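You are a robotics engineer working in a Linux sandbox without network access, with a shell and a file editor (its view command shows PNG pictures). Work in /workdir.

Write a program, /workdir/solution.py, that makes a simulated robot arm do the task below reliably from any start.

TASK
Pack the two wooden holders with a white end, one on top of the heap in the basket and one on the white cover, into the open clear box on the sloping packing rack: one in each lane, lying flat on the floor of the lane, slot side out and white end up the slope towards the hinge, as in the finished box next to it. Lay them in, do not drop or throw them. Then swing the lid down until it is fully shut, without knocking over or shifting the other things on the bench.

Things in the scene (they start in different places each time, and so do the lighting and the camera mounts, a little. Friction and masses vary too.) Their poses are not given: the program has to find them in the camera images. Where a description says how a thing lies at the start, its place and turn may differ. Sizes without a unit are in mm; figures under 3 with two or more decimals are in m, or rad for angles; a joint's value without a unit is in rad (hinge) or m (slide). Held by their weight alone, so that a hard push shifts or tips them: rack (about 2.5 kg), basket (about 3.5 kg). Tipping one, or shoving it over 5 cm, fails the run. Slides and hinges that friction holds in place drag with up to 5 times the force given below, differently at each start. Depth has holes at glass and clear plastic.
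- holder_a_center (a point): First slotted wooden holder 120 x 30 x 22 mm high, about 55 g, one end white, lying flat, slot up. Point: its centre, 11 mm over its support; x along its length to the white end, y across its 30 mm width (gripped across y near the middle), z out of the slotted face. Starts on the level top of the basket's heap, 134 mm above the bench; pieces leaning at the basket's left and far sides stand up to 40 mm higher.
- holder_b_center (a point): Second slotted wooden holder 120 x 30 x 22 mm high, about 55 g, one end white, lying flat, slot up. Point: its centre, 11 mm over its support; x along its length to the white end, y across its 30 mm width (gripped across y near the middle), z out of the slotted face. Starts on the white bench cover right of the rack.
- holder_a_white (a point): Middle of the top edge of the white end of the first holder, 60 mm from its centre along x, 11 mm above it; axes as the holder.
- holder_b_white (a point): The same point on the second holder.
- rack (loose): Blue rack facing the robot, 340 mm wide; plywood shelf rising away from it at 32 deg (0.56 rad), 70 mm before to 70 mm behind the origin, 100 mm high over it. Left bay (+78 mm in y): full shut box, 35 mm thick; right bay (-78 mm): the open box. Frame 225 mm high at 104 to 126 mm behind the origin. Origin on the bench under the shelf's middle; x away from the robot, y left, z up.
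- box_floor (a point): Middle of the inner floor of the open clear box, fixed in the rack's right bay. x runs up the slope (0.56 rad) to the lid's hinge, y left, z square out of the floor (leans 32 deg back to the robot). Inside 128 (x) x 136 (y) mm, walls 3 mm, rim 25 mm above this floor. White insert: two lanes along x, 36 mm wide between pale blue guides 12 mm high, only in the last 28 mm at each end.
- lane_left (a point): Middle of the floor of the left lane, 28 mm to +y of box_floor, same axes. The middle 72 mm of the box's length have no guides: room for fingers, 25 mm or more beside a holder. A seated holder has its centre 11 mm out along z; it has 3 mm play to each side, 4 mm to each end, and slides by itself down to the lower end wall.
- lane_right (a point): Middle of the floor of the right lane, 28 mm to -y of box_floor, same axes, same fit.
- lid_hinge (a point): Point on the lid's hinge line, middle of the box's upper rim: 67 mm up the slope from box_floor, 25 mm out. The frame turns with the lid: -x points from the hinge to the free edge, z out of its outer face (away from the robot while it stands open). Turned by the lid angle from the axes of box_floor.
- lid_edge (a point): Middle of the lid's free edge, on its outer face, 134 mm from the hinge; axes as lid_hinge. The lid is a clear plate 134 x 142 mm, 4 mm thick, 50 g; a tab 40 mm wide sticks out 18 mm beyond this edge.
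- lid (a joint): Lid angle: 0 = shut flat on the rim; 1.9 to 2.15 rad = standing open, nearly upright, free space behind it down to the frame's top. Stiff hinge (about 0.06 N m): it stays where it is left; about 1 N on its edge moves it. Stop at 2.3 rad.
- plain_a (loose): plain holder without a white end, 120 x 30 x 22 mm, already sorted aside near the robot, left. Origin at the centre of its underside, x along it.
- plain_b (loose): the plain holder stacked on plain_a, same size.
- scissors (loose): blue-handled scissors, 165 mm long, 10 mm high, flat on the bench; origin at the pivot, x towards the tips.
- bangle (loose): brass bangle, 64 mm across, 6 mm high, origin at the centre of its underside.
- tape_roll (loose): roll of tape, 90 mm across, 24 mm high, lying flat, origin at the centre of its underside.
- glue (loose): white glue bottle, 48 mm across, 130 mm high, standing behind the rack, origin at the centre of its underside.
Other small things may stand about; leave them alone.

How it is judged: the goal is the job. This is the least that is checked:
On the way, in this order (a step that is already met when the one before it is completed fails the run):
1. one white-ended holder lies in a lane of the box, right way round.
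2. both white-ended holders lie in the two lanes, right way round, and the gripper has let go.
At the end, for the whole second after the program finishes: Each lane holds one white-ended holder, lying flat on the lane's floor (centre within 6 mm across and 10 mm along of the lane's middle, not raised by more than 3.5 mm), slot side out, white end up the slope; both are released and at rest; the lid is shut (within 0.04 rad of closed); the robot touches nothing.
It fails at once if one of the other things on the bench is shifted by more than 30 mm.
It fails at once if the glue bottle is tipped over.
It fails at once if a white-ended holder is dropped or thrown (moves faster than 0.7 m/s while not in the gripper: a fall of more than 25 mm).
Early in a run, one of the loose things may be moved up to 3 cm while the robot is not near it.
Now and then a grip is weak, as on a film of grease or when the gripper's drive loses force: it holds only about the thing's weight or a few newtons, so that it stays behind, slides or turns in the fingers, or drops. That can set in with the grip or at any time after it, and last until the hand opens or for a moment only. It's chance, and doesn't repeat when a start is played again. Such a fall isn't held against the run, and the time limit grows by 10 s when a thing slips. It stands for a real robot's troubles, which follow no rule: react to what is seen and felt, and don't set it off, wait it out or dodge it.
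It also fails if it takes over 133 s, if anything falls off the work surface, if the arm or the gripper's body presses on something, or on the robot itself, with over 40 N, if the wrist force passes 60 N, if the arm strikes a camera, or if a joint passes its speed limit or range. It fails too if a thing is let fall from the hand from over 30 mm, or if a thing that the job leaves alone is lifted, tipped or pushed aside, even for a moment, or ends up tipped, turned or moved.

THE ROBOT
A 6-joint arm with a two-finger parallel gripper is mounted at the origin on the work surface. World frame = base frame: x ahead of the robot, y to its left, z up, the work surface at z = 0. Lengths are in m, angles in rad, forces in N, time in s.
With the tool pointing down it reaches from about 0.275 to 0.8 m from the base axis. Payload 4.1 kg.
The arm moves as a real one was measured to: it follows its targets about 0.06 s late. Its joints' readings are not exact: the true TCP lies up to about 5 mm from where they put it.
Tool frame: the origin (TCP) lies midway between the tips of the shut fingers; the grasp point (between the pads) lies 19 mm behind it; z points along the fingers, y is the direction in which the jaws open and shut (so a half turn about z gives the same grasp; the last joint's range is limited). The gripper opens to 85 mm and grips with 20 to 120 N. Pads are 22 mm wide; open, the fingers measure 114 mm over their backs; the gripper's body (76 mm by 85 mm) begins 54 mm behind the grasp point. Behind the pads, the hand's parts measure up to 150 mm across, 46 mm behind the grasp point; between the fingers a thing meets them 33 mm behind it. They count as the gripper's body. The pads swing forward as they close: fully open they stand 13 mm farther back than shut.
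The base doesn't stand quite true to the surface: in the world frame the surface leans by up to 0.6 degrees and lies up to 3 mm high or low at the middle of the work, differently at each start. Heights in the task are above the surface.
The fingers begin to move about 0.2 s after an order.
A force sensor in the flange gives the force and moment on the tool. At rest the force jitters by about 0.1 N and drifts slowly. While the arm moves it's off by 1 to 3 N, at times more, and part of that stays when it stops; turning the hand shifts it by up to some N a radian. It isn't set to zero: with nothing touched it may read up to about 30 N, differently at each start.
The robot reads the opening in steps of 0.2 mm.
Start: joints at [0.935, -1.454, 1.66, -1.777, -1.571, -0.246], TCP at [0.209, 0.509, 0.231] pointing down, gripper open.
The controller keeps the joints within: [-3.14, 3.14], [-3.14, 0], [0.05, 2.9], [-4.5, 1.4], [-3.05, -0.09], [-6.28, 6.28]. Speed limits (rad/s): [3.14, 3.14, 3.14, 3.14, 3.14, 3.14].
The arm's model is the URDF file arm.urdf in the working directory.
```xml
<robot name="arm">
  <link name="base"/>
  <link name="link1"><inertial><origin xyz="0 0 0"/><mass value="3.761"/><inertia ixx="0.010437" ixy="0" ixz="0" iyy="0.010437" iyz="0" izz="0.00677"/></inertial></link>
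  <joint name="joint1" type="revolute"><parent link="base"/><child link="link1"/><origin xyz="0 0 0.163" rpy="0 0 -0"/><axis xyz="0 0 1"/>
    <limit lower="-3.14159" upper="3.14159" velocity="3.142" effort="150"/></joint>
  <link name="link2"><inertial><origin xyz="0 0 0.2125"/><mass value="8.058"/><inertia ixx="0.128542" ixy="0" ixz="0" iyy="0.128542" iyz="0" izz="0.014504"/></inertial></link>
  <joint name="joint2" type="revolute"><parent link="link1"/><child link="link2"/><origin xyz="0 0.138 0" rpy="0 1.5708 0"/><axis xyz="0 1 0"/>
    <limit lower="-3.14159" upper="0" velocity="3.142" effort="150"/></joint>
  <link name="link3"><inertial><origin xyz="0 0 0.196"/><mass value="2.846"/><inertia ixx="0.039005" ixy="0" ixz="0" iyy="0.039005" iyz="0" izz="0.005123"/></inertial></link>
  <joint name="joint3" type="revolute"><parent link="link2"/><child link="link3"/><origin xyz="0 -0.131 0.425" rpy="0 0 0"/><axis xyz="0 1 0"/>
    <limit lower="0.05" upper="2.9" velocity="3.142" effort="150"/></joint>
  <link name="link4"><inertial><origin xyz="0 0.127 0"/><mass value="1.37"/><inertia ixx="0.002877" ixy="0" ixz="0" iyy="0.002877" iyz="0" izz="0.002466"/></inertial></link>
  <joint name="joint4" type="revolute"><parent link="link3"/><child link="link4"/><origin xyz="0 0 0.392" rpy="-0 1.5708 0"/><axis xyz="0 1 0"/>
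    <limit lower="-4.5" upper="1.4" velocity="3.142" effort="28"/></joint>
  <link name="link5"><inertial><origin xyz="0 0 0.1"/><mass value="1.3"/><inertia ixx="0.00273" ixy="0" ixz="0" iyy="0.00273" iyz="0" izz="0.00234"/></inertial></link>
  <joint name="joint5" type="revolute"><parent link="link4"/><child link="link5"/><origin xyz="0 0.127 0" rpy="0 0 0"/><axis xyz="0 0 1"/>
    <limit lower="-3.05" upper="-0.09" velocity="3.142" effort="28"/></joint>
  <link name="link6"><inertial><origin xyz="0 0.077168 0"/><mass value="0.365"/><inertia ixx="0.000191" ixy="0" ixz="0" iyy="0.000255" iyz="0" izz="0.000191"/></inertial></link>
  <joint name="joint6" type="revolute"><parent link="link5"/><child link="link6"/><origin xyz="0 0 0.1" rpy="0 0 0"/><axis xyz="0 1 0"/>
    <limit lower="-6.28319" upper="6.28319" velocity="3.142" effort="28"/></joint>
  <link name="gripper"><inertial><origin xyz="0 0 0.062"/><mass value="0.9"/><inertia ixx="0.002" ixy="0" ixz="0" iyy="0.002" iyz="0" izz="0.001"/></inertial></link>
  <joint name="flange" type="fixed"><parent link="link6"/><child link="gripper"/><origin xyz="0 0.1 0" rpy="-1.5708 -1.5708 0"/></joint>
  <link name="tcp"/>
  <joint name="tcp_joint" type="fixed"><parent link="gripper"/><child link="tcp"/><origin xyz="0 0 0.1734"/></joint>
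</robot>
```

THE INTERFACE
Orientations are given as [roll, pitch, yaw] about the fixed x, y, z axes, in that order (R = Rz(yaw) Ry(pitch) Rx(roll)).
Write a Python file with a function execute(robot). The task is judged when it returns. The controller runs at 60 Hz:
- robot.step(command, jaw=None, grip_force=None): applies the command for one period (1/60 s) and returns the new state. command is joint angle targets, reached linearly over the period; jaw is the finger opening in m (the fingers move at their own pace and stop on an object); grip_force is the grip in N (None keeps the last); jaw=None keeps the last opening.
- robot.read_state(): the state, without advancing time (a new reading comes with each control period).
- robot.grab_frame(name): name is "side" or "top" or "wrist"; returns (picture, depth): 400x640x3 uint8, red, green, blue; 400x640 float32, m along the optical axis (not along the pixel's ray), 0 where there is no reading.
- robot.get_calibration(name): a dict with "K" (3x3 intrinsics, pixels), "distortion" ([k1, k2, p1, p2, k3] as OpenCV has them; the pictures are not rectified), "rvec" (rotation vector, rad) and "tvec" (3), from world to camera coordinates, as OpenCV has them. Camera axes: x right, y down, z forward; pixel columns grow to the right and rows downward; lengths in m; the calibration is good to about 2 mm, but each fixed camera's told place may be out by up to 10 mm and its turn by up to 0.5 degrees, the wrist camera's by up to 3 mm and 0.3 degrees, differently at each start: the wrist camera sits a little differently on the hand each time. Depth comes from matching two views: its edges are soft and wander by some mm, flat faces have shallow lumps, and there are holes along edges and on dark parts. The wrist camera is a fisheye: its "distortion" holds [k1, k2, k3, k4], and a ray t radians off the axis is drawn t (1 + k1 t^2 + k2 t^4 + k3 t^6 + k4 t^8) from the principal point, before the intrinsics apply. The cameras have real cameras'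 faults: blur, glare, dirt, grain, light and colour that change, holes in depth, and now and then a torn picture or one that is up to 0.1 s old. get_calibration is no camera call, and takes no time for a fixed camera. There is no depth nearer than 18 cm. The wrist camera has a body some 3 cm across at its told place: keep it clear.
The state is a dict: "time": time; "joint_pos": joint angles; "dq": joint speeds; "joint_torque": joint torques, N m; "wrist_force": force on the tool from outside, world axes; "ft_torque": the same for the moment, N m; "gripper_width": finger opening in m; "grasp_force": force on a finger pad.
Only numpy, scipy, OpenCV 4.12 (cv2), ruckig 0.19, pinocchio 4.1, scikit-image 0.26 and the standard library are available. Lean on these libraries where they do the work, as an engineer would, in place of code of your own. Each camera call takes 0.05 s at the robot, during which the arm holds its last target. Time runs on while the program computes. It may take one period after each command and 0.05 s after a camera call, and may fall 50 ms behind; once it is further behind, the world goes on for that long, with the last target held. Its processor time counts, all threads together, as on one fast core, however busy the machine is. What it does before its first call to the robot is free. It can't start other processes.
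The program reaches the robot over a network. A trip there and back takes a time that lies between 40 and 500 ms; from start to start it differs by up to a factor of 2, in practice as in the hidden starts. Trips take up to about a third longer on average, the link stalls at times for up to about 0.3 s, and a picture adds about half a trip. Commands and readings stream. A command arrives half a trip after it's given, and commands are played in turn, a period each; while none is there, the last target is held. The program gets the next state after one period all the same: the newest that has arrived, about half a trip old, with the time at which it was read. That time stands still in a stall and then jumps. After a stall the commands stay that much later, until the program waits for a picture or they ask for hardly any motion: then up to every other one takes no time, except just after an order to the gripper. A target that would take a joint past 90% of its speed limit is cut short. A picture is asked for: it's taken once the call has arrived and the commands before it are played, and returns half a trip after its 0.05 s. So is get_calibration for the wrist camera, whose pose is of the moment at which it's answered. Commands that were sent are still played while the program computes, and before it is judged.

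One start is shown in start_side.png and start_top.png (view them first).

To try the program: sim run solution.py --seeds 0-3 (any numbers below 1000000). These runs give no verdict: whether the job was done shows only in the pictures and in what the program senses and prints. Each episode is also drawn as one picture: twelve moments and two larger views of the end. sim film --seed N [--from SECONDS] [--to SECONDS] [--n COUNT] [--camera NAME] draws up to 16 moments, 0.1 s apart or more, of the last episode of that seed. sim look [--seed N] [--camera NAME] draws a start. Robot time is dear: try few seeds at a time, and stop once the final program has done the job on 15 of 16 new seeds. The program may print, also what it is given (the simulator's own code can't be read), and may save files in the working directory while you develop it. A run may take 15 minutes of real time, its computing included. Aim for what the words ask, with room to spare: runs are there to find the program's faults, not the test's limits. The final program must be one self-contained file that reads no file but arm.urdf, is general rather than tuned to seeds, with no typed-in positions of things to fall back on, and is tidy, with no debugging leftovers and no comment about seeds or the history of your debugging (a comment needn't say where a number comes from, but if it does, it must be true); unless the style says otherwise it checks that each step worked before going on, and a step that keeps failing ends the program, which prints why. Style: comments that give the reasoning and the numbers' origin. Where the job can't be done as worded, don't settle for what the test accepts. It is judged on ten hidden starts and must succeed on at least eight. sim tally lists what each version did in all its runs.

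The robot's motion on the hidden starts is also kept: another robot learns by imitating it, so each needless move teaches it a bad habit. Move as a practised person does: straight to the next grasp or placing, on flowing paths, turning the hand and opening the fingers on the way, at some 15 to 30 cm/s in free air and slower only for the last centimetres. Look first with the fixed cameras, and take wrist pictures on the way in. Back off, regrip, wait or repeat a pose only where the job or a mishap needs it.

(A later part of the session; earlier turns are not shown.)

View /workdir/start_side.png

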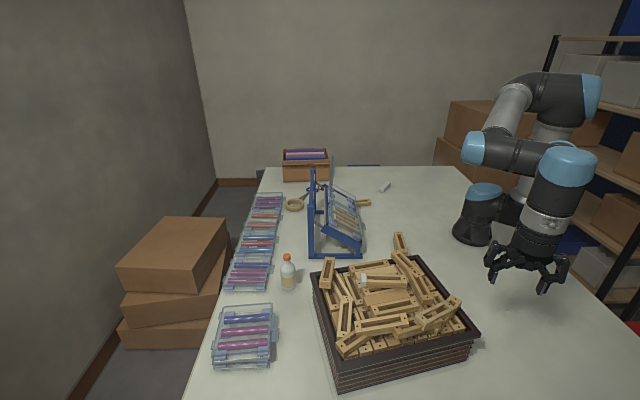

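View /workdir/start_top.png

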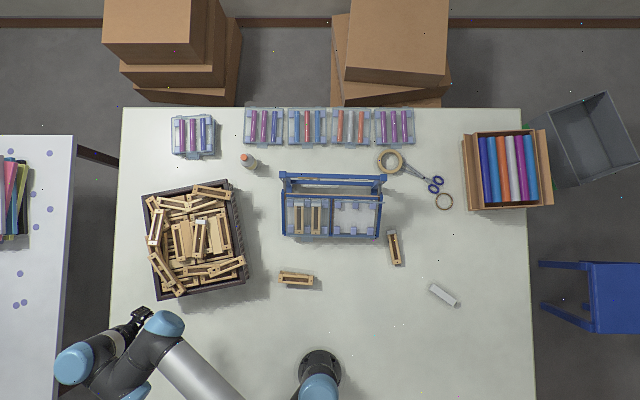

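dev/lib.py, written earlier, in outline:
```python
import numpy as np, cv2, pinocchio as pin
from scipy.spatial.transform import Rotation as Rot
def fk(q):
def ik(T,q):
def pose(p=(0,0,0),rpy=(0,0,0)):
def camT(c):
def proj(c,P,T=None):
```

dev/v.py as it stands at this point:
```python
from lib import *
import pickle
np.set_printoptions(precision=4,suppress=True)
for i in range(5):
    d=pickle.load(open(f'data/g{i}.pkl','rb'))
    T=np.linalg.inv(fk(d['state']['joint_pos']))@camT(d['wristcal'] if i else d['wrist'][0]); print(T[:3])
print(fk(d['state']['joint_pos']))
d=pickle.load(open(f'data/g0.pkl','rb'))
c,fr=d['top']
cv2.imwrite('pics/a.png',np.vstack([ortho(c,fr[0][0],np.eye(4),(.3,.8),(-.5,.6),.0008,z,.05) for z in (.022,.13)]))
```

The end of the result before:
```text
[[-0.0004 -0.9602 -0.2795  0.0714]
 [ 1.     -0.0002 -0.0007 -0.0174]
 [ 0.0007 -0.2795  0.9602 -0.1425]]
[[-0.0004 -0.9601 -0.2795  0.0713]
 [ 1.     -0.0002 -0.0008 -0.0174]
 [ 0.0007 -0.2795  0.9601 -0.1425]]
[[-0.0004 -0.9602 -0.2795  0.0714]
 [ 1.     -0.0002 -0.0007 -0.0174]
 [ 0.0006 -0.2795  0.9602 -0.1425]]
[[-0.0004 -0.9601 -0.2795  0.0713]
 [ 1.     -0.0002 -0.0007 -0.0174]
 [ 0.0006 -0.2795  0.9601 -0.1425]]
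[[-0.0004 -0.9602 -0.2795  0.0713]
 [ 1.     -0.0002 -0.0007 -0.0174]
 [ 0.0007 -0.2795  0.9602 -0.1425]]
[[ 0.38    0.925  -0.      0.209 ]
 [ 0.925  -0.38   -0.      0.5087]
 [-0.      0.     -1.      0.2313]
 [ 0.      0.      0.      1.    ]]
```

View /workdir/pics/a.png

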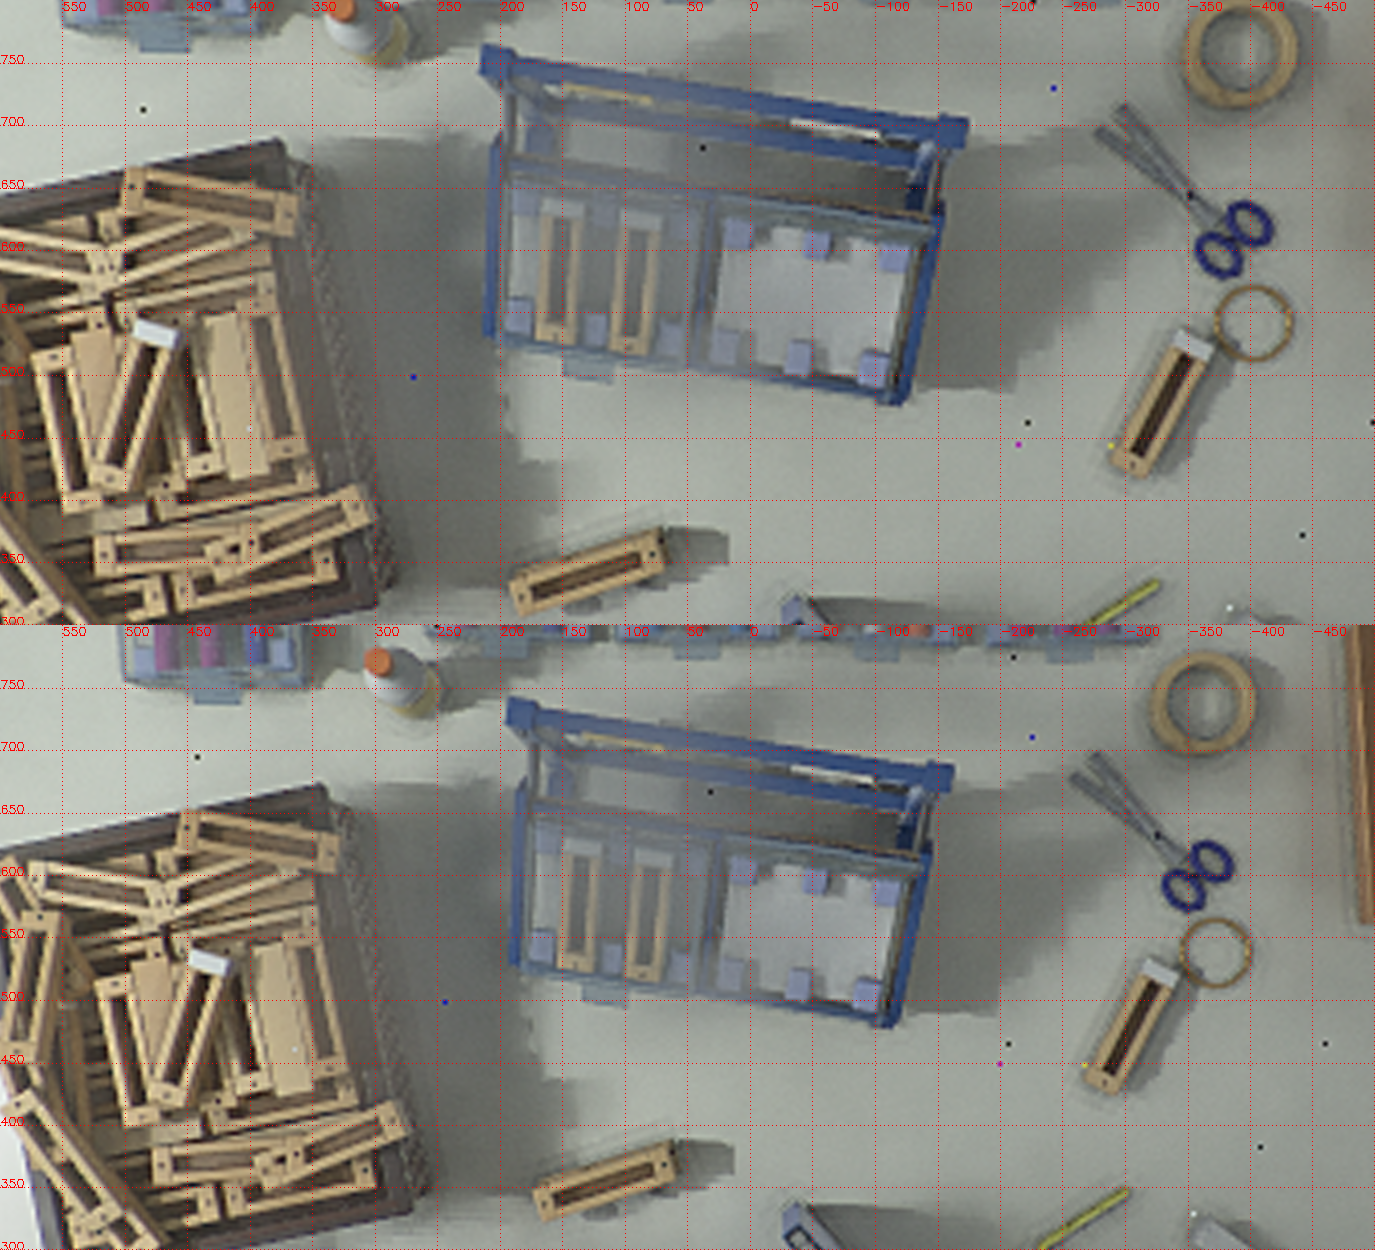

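```bash
cd /workdir; (cat dev/lib.py; cat <<'E'
import pickle
def execute(robot):
    s=robot.read_state(); q=s['joint_pos'].copy(); shots=[]; log=[]
    DOWN=pose(rpy=(np.pi,0,0))
    def mv(T,t,jaw=None,f=None):
        nonlocal q,s
        q1=ik(T,q); n=int(t*60)
        for i in range(1,n+1):
            u=i/n; s=robot.step(q+(q1-q)*(10*u**3-15*u**4+6*u**5),jaw,f); log.append(s)
        q=q1
    def wait(t,jaw=None,f=None):
        nonlocal s
        for i in range(int(t*60)): s=robot.step(q,jaw,f); log.append(s)
    def shot(name,cam='wrist'):
        wait(.2); im,dp=robot.grab_frame(cam); st=robot.read_state(); shots.append((name,cam,im,dp,q.copy(),st)); print(name,st['time'],st['gripper_width'],st['grasp_force'],(st['joint_pos']-q).round(4))
    A=pose((.478,.439,.145),(0,0,-.33)); B=pose((.478,-.328,.011),(0,0,-.46)); X=pose((.552,-.043,.108),(0,-.56,-.157))
    mv(A@pose((0,0,.10))@DOWN,1.6,.06); shot('A100')
    mv(A@pose((-.03,0,.06))@DOWN,.6); shot('A60')
    mv(A@pose((0,0,.15))@DOWN,.6)
    mv(X@pose((-.04,0,.12))@DOWN,2); shot('X120')
    mv(X@pose((-.04,0,.06))@DOWN,.7); shot('X60'); shot('X60s','side');shot('X60t','top')
    mv(X@pose((-.08,.07,.06))@DOWN,.7); shot('X60l')
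    mv(X@pose((-.04,0,.14))@DOWN,.7)
    mv(B@pose((0,0,.22))@DOWN,1.5)
    mv(B@pose((-.02,0,.07))@DOWN,.9); shot('B70')
    mv(B@pose((0,0,-.003))@DOWN,.9); shot('B0')
    wait(.8,0.0,40); shot('Bg')
    mv(B@pose((0,0,.2))@DOWN,1.2); shot('Bup')
    mv(X@pose((-.04,-.028,.10))@DOWN,1.6); shot('H100')
    mv(X@pose((-.04,-.028,.06))@DOWN,.6); shot('H60')
    mv(X@pose((0,-.028,.045))@DOWN,.6); shot('H45')
    pickle.dump((shots,log,{n:robot.get_calibration(n) for n in ('top','side','wrist')},q),open('/workdir/data/s0.pkl','wb'))
E
) > dev/survey.py; sim run dev/survey.py --seeds 0; cat > dev/v.py <<'E'
from lib import *
import pickle
sh,log,cal,q=pickle.load(open('data/s0.pkl','rb'))
ims=[s[2][...,::-1] for s in sh]; ims+= [ims[0]*0]*(-len(ims)%3)
cv2.imwrite('pics/a.png',np.vstack([np.hstack(ims[i:i+3]) for i in range(0,len(ims),3)]))
E
python3 dev/v.py
```

View /workdir/pics/a.png

```text
seed 0: ran (26.16 s)
  peaks (forces smoothed over 0.04 s; joint_speed as a share of its limit): {'wrist_N': 5.74, 'joint_speed': 0.41}
  printed:
    A100 2.1167 0.060088 0.0 [-0.  0. -0. -0.  0.  0.]
    A60 3.4 0.060088 0.0 [ 0.  0. -0. -0.  0.  0.]
    X120 6.6583 0.060088 0.0 [-0. -0.  0.  0. -0. -0.]
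    X60 8.0417 0.060088 0.0 [ 0.  0.  0. -0.  0. -0.]
    X60s 8.7083 0.060088 0.0 [ 0.  0.  0. -0.  0.  0.]
    X60t 9.3583 0.060088 0.0 [-0.  0. -0.  0.  0. -0.]
    X60l 10.75 0.060088 0.0 [-0.  0. -0.  0. -0.  0.]
    B70 14.5167 0.060088 0.0 [-0.  0.  0.  0. -0.  0.]
    B0 16.0917 0.060088 0.0 [ 0.  0. -0. -0.  0. -0.]
    Bg 17.5583 0.029 41.33175954222679 [-0.     -0.0002 -0.0001 -0.0002  0.      0.    ]
    Bup 19.425 0.029 40.984163135290146 [-0.      0.0001  0.      0.0001 -0.      0.    ]
    H100 21.7 0.029 40.98734088242054 [ 0.      0.      0.0001  0.0001 -0.     -0.    ]
    H60 22.9667 0.029 40.98836213350296 [ 0.      0.0001  0.      0.0001 -0.     -0.    ]
    H45 24.4333 0.029 40.988289937376976 [-0.      0.      0.0001  0.0001 -0.      0.    ]
seed 0 drawn, picture: /workdir/pics/film_17_0.png
1 run
```

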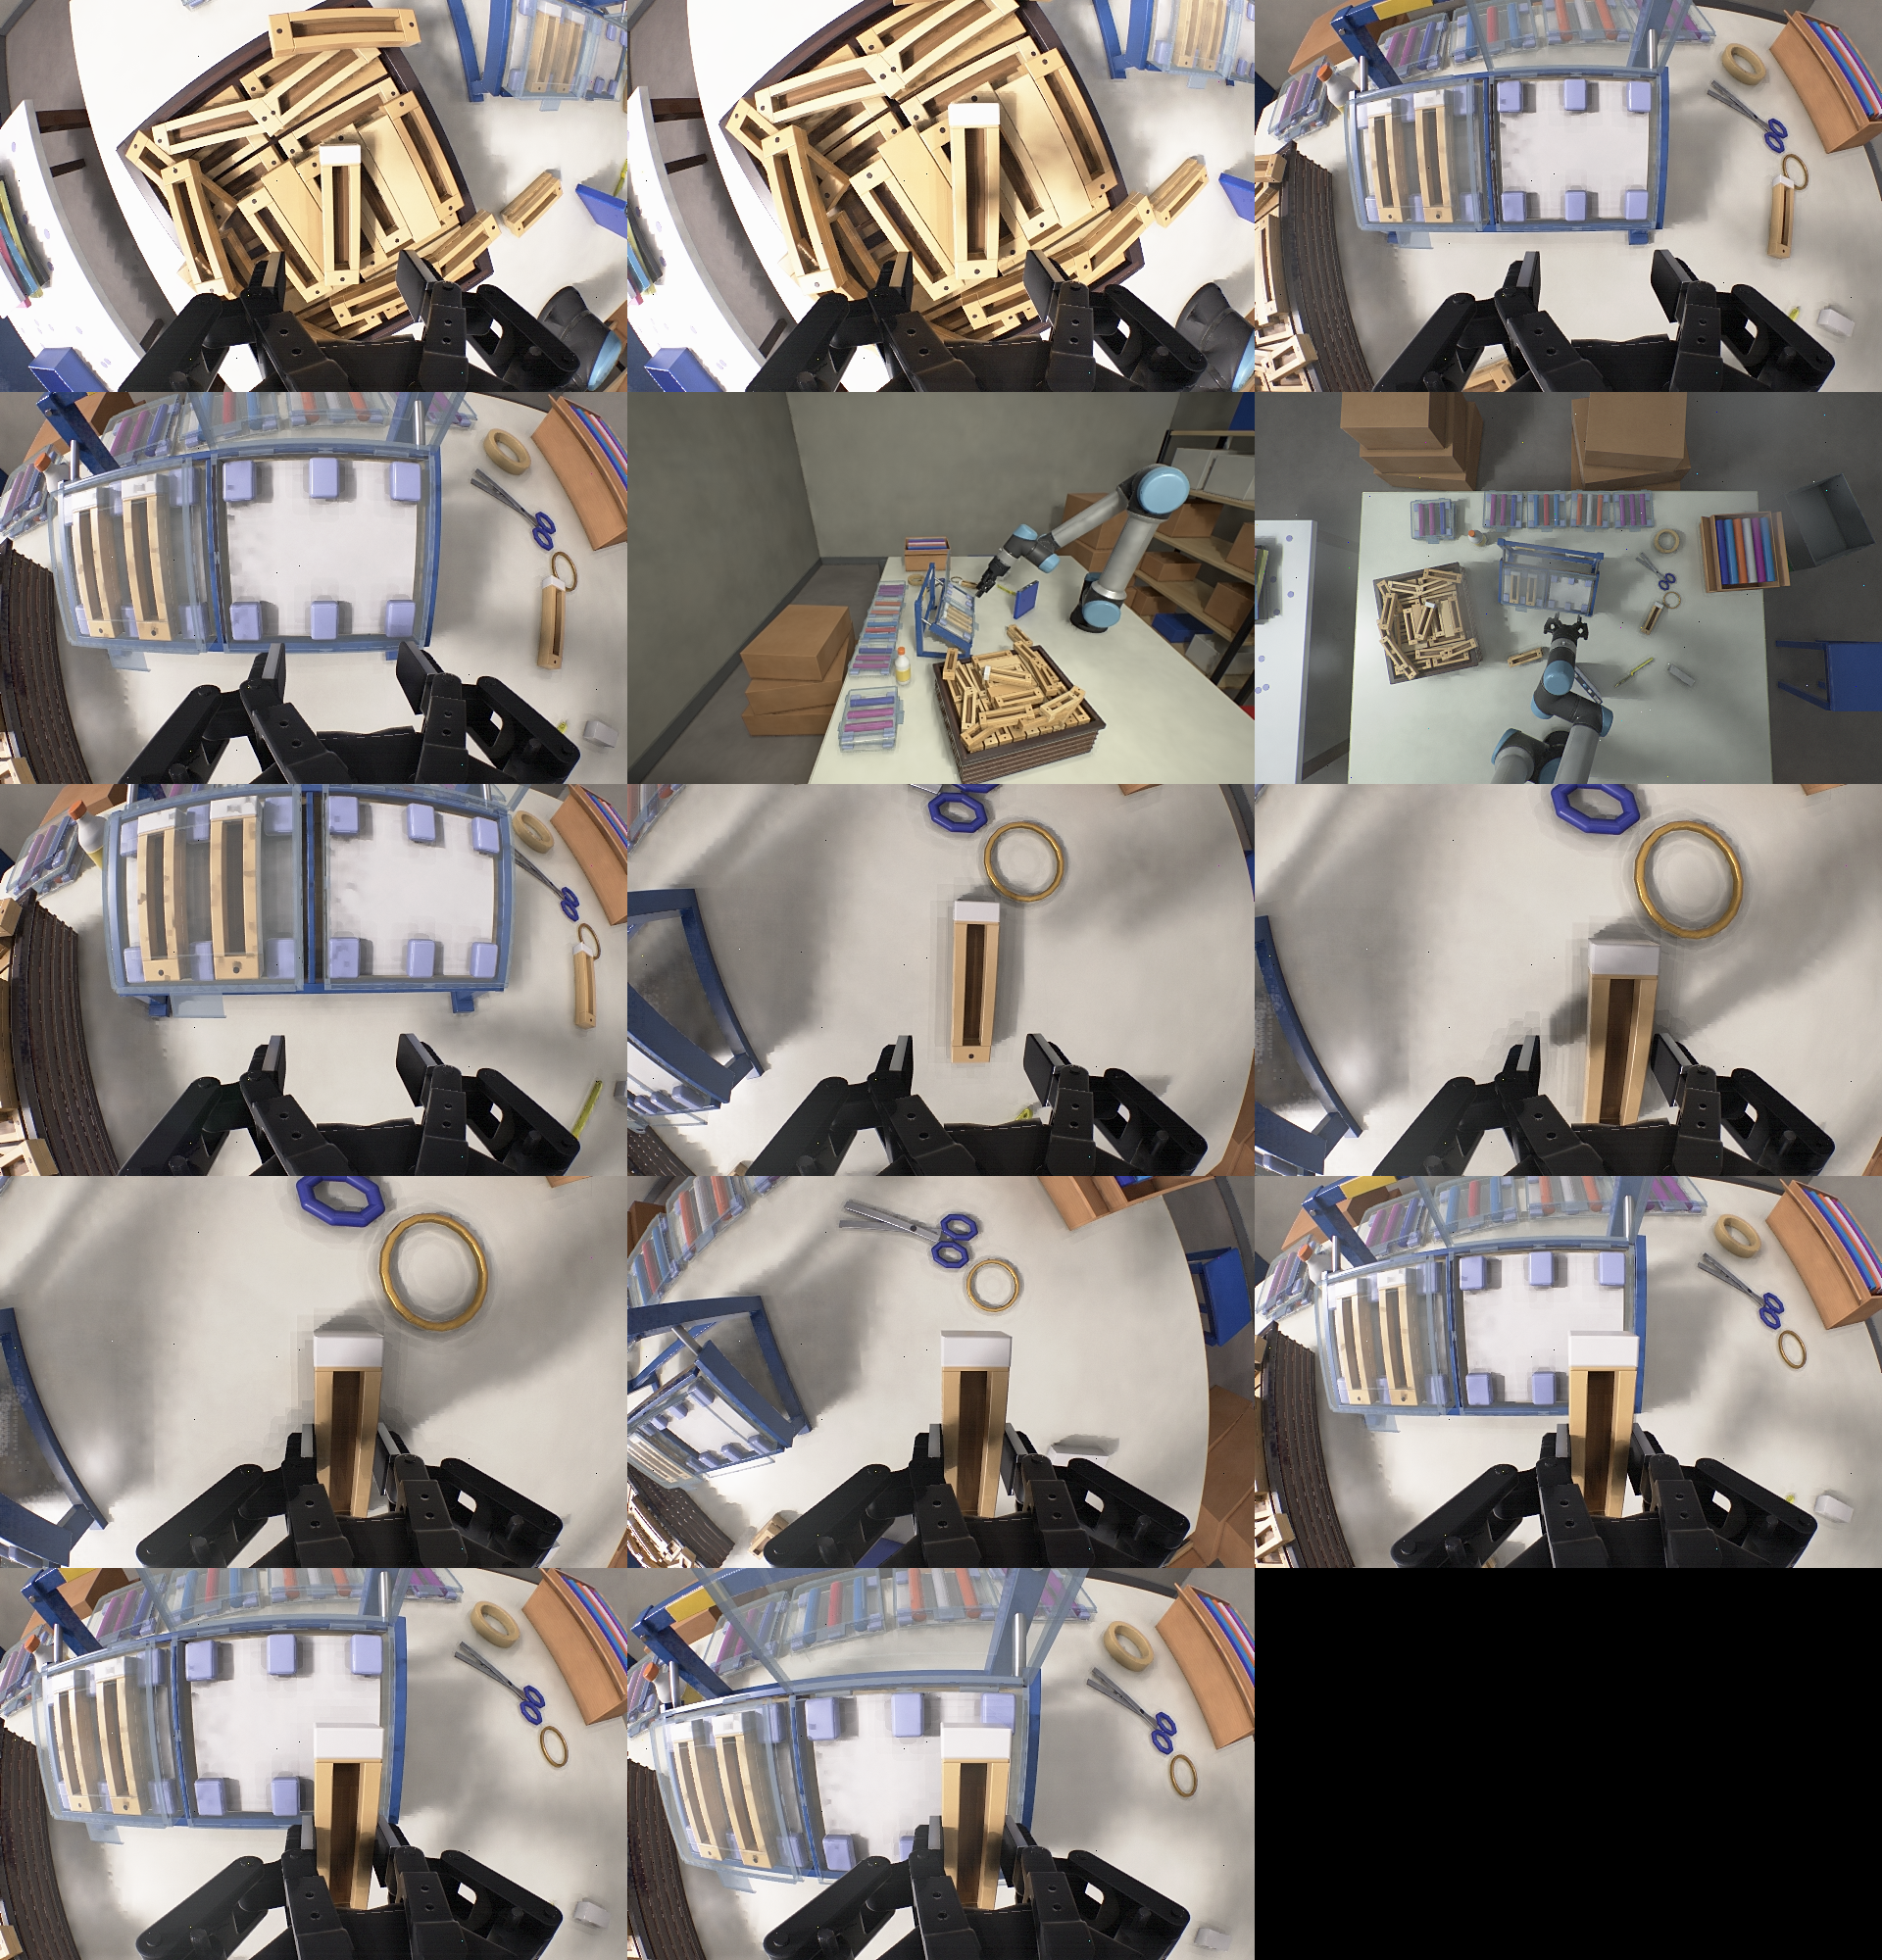

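```bash
cd /workdir; cat > dev/v.py <<'E'
from lib import *
import pickle
sh,log,cal,q=pickle.load(open('data/s0.pkl','rb'))
S={s[0]:s for s in sh}
HE=np.linalg.inv(fk(q))@camT(cal['wrist']); print(HE.round(4))
A=pose((.478,.439,.145),(0,0,-.33)); B=pose((.478,-.328,.011),(0,0,-.46)); X=pose((.552,-.043,.108),(0,-.56,-.157))
c=cal['wrist']
o=[ortho(c,S[n][2],X,(-.09,.09),(-.09,.09),.0002,.012,.01,fk(S[n][4])@HE) for n in ('X60','H60')]
o2=[ortho(c,S[n][2],T,(-.09,.09),(-.045,.045),.0002,.011,.01,fk(S[n][4])@HE) for n,T in (('A60',A),('B70',B),('Bg',B),('A100',A))]
cv2.imwrite('pics/a.png',np.vstack([np.hstack(o),np.hstack(o2)]))
def dv(dp):
    v=cv2.applyColorMap(np.clip((dp-.17)/.13*255,0,255).astype(np.uint8),cv2.COLORMAP_TURBO); v[dp==0]=0; return v
cv2.imwrite('pics/b.png',np.vstack([np.hstack([dv(S[n][3]) for n in r]) for r in (('A100','A60'),('X60','H60'),('B70','H100'))]))
E
python3 dev/v.py
```

View /workdir/pics/a.png

View /workdir/pics/b.png

View /workdir/pics/film_17_0.png

```text
[[-5.000e-04 -9.601e-01 -2.797e-01  7.130e-02]
 [ 1.000e+00 -3.000e-04 -8.000e-04 -1.740e-02]
 [ 7.000e-04 -2.797e-01  9.601e-01 -1.424e-01]
 [ 0.000e+00  0.000e+00  0.000e+00  1.000e+00]]
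```

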